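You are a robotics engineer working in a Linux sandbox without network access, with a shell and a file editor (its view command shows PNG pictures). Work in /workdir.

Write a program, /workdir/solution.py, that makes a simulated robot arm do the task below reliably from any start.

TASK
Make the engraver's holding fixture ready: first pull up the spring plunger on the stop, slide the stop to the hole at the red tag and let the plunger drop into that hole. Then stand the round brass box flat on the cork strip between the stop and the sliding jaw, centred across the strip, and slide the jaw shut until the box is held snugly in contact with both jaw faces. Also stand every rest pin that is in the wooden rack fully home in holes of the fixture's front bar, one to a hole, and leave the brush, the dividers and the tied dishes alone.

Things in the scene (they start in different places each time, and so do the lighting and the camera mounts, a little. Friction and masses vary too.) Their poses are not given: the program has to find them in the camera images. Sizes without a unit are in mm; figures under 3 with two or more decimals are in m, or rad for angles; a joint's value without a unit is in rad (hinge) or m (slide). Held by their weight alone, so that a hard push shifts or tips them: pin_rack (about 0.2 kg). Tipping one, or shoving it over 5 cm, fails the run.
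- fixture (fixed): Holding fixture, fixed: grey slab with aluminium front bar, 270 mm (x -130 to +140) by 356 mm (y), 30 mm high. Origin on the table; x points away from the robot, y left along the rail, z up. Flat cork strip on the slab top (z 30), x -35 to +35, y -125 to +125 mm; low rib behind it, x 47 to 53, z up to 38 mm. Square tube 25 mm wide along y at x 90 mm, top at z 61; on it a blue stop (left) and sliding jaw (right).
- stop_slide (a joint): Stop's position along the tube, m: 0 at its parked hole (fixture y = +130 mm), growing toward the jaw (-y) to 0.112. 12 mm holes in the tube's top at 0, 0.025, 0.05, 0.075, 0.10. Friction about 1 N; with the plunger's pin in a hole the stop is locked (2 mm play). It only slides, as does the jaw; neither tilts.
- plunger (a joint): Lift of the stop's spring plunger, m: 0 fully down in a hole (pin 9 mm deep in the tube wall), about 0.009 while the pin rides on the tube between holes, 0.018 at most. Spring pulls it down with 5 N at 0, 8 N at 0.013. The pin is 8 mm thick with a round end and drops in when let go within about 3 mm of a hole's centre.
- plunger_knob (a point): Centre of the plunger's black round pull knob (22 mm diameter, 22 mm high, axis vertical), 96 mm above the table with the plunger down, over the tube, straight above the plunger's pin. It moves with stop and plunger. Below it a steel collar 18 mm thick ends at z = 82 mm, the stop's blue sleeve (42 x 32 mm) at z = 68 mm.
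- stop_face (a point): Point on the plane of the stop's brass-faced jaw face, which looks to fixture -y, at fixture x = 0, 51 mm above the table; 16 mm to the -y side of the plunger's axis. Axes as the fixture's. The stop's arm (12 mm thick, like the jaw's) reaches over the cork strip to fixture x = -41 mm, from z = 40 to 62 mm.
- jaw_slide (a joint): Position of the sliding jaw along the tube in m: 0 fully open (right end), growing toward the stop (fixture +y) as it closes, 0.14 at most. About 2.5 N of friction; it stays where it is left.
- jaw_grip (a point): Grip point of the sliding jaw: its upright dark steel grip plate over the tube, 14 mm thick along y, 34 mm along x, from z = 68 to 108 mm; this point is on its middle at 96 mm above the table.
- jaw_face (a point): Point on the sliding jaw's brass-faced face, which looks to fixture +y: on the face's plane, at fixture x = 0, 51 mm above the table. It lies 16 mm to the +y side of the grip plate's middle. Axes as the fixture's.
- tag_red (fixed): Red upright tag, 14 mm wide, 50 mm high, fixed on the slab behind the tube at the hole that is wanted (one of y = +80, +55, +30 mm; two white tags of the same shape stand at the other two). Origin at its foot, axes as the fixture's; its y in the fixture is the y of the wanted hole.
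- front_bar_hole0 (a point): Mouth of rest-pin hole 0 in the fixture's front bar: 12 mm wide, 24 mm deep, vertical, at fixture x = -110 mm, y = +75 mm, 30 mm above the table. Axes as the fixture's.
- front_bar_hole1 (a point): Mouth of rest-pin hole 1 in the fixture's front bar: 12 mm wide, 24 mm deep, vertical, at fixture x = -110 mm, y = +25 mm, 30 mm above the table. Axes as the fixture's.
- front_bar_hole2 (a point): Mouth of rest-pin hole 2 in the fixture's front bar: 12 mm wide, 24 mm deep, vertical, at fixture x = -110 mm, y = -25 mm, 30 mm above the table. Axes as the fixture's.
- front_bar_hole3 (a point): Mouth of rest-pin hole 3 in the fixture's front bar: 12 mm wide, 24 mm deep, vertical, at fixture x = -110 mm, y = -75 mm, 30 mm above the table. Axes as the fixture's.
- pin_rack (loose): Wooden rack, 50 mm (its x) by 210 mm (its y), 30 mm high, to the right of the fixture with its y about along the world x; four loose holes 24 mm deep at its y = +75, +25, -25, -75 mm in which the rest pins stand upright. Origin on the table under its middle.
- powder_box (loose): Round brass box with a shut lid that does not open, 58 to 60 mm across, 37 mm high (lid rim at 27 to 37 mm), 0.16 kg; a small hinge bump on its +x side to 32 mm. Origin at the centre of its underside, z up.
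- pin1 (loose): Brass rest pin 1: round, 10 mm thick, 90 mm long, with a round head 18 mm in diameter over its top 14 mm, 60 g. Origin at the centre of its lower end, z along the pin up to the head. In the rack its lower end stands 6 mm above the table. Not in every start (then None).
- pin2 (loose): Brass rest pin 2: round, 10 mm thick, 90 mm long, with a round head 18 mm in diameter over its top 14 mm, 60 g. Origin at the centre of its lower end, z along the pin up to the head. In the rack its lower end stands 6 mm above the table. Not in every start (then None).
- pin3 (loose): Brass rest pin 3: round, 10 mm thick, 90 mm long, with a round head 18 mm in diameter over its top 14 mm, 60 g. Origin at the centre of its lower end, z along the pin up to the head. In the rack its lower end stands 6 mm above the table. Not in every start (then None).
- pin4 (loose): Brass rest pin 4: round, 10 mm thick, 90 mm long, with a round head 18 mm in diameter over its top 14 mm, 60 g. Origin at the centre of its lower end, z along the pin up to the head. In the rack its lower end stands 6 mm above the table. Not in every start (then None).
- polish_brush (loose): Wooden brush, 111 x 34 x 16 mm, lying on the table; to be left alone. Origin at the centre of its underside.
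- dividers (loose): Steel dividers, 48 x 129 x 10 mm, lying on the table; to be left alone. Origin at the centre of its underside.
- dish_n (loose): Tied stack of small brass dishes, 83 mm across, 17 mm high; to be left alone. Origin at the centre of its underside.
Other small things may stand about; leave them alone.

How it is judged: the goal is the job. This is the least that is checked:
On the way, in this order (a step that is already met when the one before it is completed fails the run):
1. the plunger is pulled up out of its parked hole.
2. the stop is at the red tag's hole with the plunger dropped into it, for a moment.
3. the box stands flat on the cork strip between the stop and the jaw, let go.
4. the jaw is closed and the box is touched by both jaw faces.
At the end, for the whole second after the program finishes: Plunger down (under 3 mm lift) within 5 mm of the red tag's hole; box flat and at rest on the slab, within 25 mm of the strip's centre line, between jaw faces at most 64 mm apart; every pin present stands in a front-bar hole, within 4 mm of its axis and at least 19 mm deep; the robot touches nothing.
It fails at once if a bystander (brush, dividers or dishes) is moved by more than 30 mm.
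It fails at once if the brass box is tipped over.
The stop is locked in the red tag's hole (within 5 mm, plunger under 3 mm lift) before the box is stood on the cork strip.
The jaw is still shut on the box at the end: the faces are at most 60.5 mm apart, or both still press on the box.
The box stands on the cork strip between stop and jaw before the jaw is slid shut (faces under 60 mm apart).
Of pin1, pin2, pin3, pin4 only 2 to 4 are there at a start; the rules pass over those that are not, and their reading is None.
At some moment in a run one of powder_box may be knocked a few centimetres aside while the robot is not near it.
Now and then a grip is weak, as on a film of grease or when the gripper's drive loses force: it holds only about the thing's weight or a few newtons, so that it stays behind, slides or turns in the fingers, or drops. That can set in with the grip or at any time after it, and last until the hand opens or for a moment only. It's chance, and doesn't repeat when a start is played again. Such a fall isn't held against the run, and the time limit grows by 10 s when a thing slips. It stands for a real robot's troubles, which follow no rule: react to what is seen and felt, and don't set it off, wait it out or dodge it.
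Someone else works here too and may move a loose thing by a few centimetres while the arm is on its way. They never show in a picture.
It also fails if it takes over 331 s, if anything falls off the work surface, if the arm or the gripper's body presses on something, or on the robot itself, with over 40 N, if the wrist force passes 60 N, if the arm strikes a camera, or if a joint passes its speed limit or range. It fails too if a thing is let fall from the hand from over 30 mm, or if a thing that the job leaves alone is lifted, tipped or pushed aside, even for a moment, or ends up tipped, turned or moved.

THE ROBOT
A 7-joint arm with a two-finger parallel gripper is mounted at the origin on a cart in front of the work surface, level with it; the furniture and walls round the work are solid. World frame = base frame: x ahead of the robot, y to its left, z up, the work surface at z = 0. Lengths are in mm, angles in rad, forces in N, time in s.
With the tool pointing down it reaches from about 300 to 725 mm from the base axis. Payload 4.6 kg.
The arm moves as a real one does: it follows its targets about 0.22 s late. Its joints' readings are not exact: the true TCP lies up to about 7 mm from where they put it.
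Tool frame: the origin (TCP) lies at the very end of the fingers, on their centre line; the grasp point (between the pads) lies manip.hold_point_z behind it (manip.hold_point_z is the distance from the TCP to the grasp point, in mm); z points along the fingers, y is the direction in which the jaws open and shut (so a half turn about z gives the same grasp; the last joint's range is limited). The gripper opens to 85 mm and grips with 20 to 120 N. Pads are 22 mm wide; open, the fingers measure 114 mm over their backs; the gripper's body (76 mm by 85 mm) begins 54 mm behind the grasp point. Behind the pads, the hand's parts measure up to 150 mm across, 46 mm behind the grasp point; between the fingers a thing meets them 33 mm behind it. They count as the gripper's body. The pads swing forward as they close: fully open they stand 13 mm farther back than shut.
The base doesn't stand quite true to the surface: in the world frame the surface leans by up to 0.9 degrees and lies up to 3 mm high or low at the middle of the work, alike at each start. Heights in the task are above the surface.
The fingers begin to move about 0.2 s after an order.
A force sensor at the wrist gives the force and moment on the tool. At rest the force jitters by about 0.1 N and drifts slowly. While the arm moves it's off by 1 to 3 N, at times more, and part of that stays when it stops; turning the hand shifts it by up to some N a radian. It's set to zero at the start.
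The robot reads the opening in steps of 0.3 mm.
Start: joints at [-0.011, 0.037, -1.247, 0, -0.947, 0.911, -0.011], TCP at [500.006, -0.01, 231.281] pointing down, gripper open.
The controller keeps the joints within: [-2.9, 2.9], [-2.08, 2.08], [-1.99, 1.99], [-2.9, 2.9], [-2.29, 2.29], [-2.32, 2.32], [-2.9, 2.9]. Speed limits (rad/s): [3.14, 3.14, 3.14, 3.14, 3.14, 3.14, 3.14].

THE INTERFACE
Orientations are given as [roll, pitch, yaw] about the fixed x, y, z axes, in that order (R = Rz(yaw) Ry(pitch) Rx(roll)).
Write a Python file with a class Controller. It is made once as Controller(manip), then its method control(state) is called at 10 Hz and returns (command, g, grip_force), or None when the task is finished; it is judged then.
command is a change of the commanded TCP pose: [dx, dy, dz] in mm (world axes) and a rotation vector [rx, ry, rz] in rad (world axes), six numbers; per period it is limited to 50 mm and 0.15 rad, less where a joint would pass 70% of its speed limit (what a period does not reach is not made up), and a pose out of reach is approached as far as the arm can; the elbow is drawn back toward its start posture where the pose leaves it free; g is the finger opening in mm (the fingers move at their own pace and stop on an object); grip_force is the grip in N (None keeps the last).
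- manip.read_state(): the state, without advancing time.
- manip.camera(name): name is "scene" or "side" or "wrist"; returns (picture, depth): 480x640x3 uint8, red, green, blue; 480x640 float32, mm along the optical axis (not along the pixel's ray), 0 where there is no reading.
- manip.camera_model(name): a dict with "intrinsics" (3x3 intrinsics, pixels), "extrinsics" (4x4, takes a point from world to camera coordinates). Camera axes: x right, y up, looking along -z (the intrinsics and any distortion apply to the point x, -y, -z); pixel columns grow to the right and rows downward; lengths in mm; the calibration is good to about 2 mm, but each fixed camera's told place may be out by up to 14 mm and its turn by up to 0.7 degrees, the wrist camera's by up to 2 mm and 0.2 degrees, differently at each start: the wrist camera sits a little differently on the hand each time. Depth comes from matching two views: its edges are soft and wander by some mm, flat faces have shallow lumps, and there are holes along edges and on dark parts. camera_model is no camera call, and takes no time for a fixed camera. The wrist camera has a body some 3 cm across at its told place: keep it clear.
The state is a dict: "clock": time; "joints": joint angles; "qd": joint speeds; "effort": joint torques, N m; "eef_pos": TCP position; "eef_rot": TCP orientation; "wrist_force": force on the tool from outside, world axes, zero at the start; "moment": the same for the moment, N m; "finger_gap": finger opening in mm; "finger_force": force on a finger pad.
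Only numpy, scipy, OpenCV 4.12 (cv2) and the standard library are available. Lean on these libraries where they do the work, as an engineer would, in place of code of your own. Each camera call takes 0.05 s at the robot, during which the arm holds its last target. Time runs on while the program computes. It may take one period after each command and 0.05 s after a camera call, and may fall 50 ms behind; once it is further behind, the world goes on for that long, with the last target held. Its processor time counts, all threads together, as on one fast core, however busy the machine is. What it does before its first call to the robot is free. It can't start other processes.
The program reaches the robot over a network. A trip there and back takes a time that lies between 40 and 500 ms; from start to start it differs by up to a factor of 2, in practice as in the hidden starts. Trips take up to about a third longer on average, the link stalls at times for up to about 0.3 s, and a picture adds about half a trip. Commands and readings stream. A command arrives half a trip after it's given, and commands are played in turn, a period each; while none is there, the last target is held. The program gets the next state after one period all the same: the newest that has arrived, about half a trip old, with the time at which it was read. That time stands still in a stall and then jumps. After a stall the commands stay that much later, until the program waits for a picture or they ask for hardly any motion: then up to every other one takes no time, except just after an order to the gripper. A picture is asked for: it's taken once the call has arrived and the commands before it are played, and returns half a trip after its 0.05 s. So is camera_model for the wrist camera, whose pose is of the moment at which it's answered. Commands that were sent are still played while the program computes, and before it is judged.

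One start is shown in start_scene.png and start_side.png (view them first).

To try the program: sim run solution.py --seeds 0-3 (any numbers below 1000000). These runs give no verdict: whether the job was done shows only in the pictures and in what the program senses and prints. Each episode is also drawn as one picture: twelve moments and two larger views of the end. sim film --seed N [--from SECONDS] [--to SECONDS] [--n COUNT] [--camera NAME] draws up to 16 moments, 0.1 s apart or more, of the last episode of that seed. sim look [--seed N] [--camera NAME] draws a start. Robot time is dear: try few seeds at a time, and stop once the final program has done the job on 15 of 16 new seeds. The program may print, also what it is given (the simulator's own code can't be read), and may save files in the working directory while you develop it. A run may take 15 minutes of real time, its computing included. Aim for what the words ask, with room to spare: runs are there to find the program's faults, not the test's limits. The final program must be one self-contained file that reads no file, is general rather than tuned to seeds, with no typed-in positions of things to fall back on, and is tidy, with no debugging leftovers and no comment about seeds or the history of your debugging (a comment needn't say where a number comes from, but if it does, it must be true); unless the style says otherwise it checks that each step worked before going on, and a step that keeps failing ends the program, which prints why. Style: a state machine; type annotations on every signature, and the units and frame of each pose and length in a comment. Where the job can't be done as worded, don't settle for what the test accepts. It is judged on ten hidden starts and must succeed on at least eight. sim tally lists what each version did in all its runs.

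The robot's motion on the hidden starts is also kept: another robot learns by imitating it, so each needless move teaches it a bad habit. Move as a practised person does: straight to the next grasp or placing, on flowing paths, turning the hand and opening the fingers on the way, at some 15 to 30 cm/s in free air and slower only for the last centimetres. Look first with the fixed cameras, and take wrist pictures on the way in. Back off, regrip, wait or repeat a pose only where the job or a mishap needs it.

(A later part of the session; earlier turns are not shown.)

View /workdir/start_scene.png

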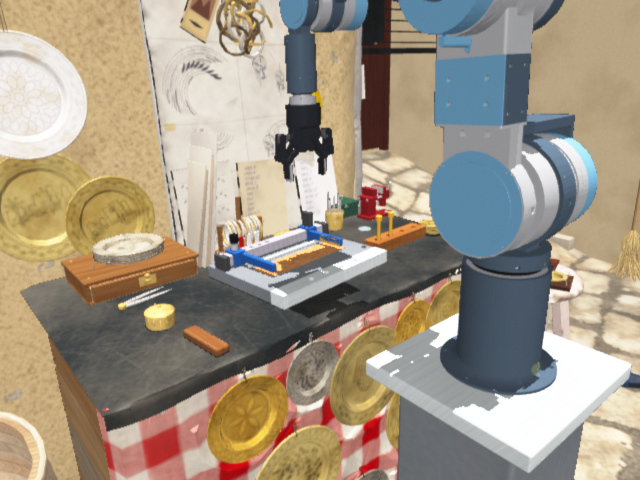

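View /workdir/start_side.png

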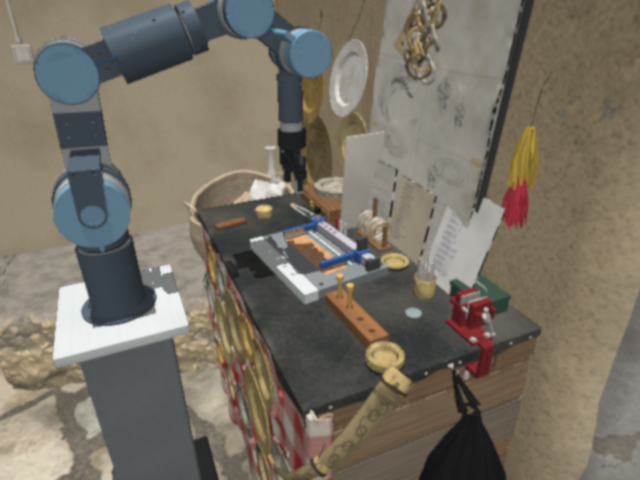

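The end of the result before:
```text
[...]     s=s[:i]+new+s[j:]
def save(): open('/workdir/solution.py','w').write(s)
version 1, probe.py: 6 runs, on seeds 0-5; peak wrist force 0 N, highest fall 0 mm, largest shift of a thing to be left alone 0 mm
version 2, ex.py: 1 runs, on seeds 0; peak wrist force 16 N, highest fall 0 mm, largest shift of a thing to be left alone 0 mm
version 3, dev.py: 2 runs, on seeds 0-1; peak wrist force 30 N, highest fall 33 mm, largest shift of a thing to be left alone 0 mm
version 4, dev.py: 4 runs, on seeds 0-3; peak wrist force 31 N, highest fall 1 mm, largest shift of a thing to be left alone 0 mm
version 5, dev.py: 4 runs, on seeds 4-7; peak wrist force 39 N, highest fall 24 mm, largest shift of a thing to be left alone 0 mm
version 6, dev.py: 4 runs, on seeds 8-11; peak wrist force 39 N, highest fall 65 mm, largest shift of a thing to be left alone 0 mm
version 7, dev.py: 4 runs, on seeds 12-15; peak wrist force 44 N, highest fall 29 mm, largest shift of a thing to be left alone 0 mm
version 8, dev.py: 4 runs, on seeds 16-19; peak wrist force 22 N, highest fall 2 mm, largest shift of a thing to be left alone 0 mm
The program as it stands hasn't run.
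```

```bash
cd /workdir && sed -n 1250,1320p solution.py; cat devhead.py; cat h_mix.py; cat t3.py
```

```text
            pin = find_fallen_pin(view, self.fixture, self.pin_hue)
            if pin is not None:
                grasp = choose_pin_grasp(view, pin, self.fixture[:3, 2])
                if grasp is None:
                    break
                self.fallen = pin, grasp
                return State.PICK_FALLEN_PIN
        if self.rack:
            return State.PICK_PIN
        raise StepFailed("a pin is nowhere to be seen" if pin is None
                         else "there is no room for the fingers round a fallen pin")

    def pick_fallen_pin(self) -> Step:
        """Grip the fallen pin, after another look at it from close by."""
        arm, up = self.arm, self.fixture[:3, 2]
        pin, grasp = self.fallen
        pose = grasp.pose(pin, up)  # of the tool, world, mm
        entry = apply(pose, -70 * UP)  # world, mm: from here the hand goes in along its fingers
        legs = [(self.raised(entry, 150), FREE_SPEED), (entry, FREE_SPEED),
                (apply(pose, -45 * UP), NEAR_SPEED)]
        arm.gap = grasp.width + PIN_CLEARANCE
        yield from arm.move(legs, pose[:3, :3], turning=(0.0, 0.5), guard=self.lands(15))
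        yield from arm.settle(2.0)
        seen = find_fallen_pin(arm.look(), self.fixture, self.pin_hue)
        if seen is None or np.linalg.norm(seen.tip - pin.tip) > 25 or seen.axis @ pin.axis < 0.95:
            self.mishap("the fallen pin is not where it was seen")
            return State.RECOVER_PIN
        pose = grasp.pose(seen, up)
        legs = [(apply(pose, -25 * UP), 80.0), (apply(pose, -6 * UP), 50.0), (pose[:3, 3], 15.0)]
        yield from arm.move(legs, pose[:3, :3], bend=6.0, turning=(0.0, 0.4), guard=self.lands(6))
        if not (yield from arm.grip(grasp.width, 30.0)):
            self.mishap("the fingers missed the fallen pin")
            yield from arm.release(grasp.width + PIN_CLEARANCE)
            return State.RECOVER_PIN
        self.held = Pin(unapply(arm.target, seen.tip), seen.axis @ arm.target[:3, :3])
        return State.CARRY_PIN if grasp.slant < np.pi / 2 else State.LAY_PIN

    def lay_pin(self) -> Step:
        """Lay a pin that could only be gripped square on the open slab, its head to the free side."""
        arm, up = self.arm, self.fixture[:3, 2]
        grasp = replace(self.fallen[1], roll=0.0)
        rise = (HEAD_RADIUS - PIN_RADIUS) / (PIN_LENGTH - HEAD_LENGTH)  # slope of a lying pin
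        tip = self.at((HOLE_X - CORK_HALF) / 2, -55, SLAB_TOP + PIN_RADIUS)  # world, mm
        pose = grasp.pose(Pin(tip, self.fixture[:3, :3] @ unit(vec(0, -1, rise))), up)  # world, mm
        legs = [(self.raised(arm.position, PIN_TOP + 30), CAREFUL_SPEED),
                (self.raised(pose[:3, 3], PIN_TOP + 30), CAREFUL_SPEED),
                (pose[:3, 3] + 35 * up, CAREFUL_SPEED)]
        yield from arm.move(legs, pose[:3, :3], turning=(0.3, 0.75), until=arm.empty)
        if not arm.empty():
            yield from self.look(3.0)
            spot = self.raised(pose[:3, 3], SLAB_TOP + 3.0)  # of the TCP, world, mm
            yield from arm.move([(spot + 6 * up, 80.0), (spot, 15.0)], guard=self.lands(5))
            yield from arm.release(grasp.width + PIN_CLEARANCE)
        return State.RECOVER_PIN

    def check_all(self) -> Step:
        """Rise clear of the work to where one picture shows the pins and the box."""
        legs = self.way_out(PIN_TOP + 40) + [(self.at(HOLE_X + 8, 10, 180), FREE_SPEED)]
        yield from self.arm.move(legs, self.hand(), turning=(0.3, 1.0))
        view = yield from self.look(10.0)
        self.filled, _ = sort_heads(find_heads(view, self.fixture))
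        if len(self.filled) < self.pin_count:
            self.mishap("a pin is missing from the bar")
            return State.RECOVER_PIN
        state = self.judge_box(view)
        return State.DONE if state is State.PICK_PIN else state

# ---- development logging
import pickle as _pk, glob as _gl, time as _tm
np.set_printoptions(precision=1,suppress=True,linewidth=160)
_Base=Controller
class Controller(_Base):
    def __init__(s,manip):
        s.log=[];s.pics=[];s.name='';s.marks=[]
        super().__init__(manip)
        ol=s.arm.look
        def look():
            v=ol();s.pics.append((s.name,s.arm.state['clock'],v.rgb,v.depth,v.intrinsics,v.camera,v.tool,s.fixture.copy()));return v
        s.arm.look=look
        for st in State:
            n=st.name.lower()
            if hasattr(s,n): setattr(s,n,s.wrap(n,getattr(s,n)))
    def wrap(s,n,f):
        def g():
            s.name=n;s.marks.append('%s@%.1f'%(n,s.arm.state['clock']));return f()
        return g
    def hook(s,r): return r
    def control(s,st):
        try: r=super().control(st)
        except Exception:
            import traceback;print(traceback.format_exc());r=None
        s.log.append((s.name,st,s.arm.target.copy(),s.arm.gap,s.arm.force.copy()))
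        if r is None:
            n=len(_gl.glob('data/r*.pkl'));print('r%d'%n,' '.join(s.marks));_pk.dump((s.log,s.pics),open('data/r%d.pkl'%n,'wb'))
            return None
        return s.hook(r)

_rng=np.random.default_rng()
_H=dict(last='',k=0,n=Counter(),knob=int(_rng.integers(14,34)),box=int(_rng.integers(2,20)),pin=int(_rng.integers(3,10)),rim=False)
_ins=_Base.insert_pin
def _hook(s,r):
    H=_H
    if s.name!=H['last']: H['n'][s.name]+=1;H['k']=0
    H['last']=s.name;H['k']+=1
    for name,key,nth,gap,dur in (('slide_stop','knob',1,24.0,8),('place_box','box',1,64.0,3),('carry_pin','pin',2,26.0,3)):
        if s.name==name and H['n'][name]==nth and H[key]<=H['k']<H[key]+dur:
            if H['k']==H[key]: print('INJECT',key,H[key],s.arm.state['clock'])
            return r[0],gap,r[2]
    return r
Controller.hook=_hook
_fp=fit_pin
def fit_pin(v,b):
    p=_fp(v,b)
    if p is not None and not _H['rim']:
        _H['rim']=True;a=_rng.uniform(0,6.28);d=_rng.choice([2.0,3.0,6.0]);p.tip=p.tip+d*vec(np.cos(a),np.sin(a),0);print('INJECT rim',d,a)
    return p
from show import *
np.set_printoptions(precision=2,suppress=True,linewidth=170)
for r in sys.argv[1:]:
    log,pics=load(r);sy=None
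    for k,(n,t,v,f) in enumerate(pics):
        if k==0: continue
        f=refine_fixture(v,f);s=''
        if 'stop' in n: s=find_knob(v,f);sy=(find_red_tag(v,f) or 16)-16
        if 'box' in n or 'all' in n:
            b=find_box(v,f,v.tool[:3,3],170);a=find_faces(v,f,sy);s=(b and (unapply(f,b.base),round(np.arccos(b.axis@f[:3,2]),3),round(np.degrees(b.hinge_yaw))),None in a or round(a[0]-a[1],2))
        if 'pick_pin' in n or 'rec' in n or 'all' in n: s=(s,find_heads(v,f))
        if 'ins' in n:
            b=held_patch(v);p=None if b is None else fit_pin(v,b);F=np.array([l[4] for l in log if t<l[1]['clock']<t+2.0]);s=(p and (unapply(v.tool,p.tip),p.axis@v.tool[:3,:3]*100,unapply(f,p.tip)),'F',abs(F).max(0))
        print(r,k,n,round(t,1),str(s).replace('array',''))
```

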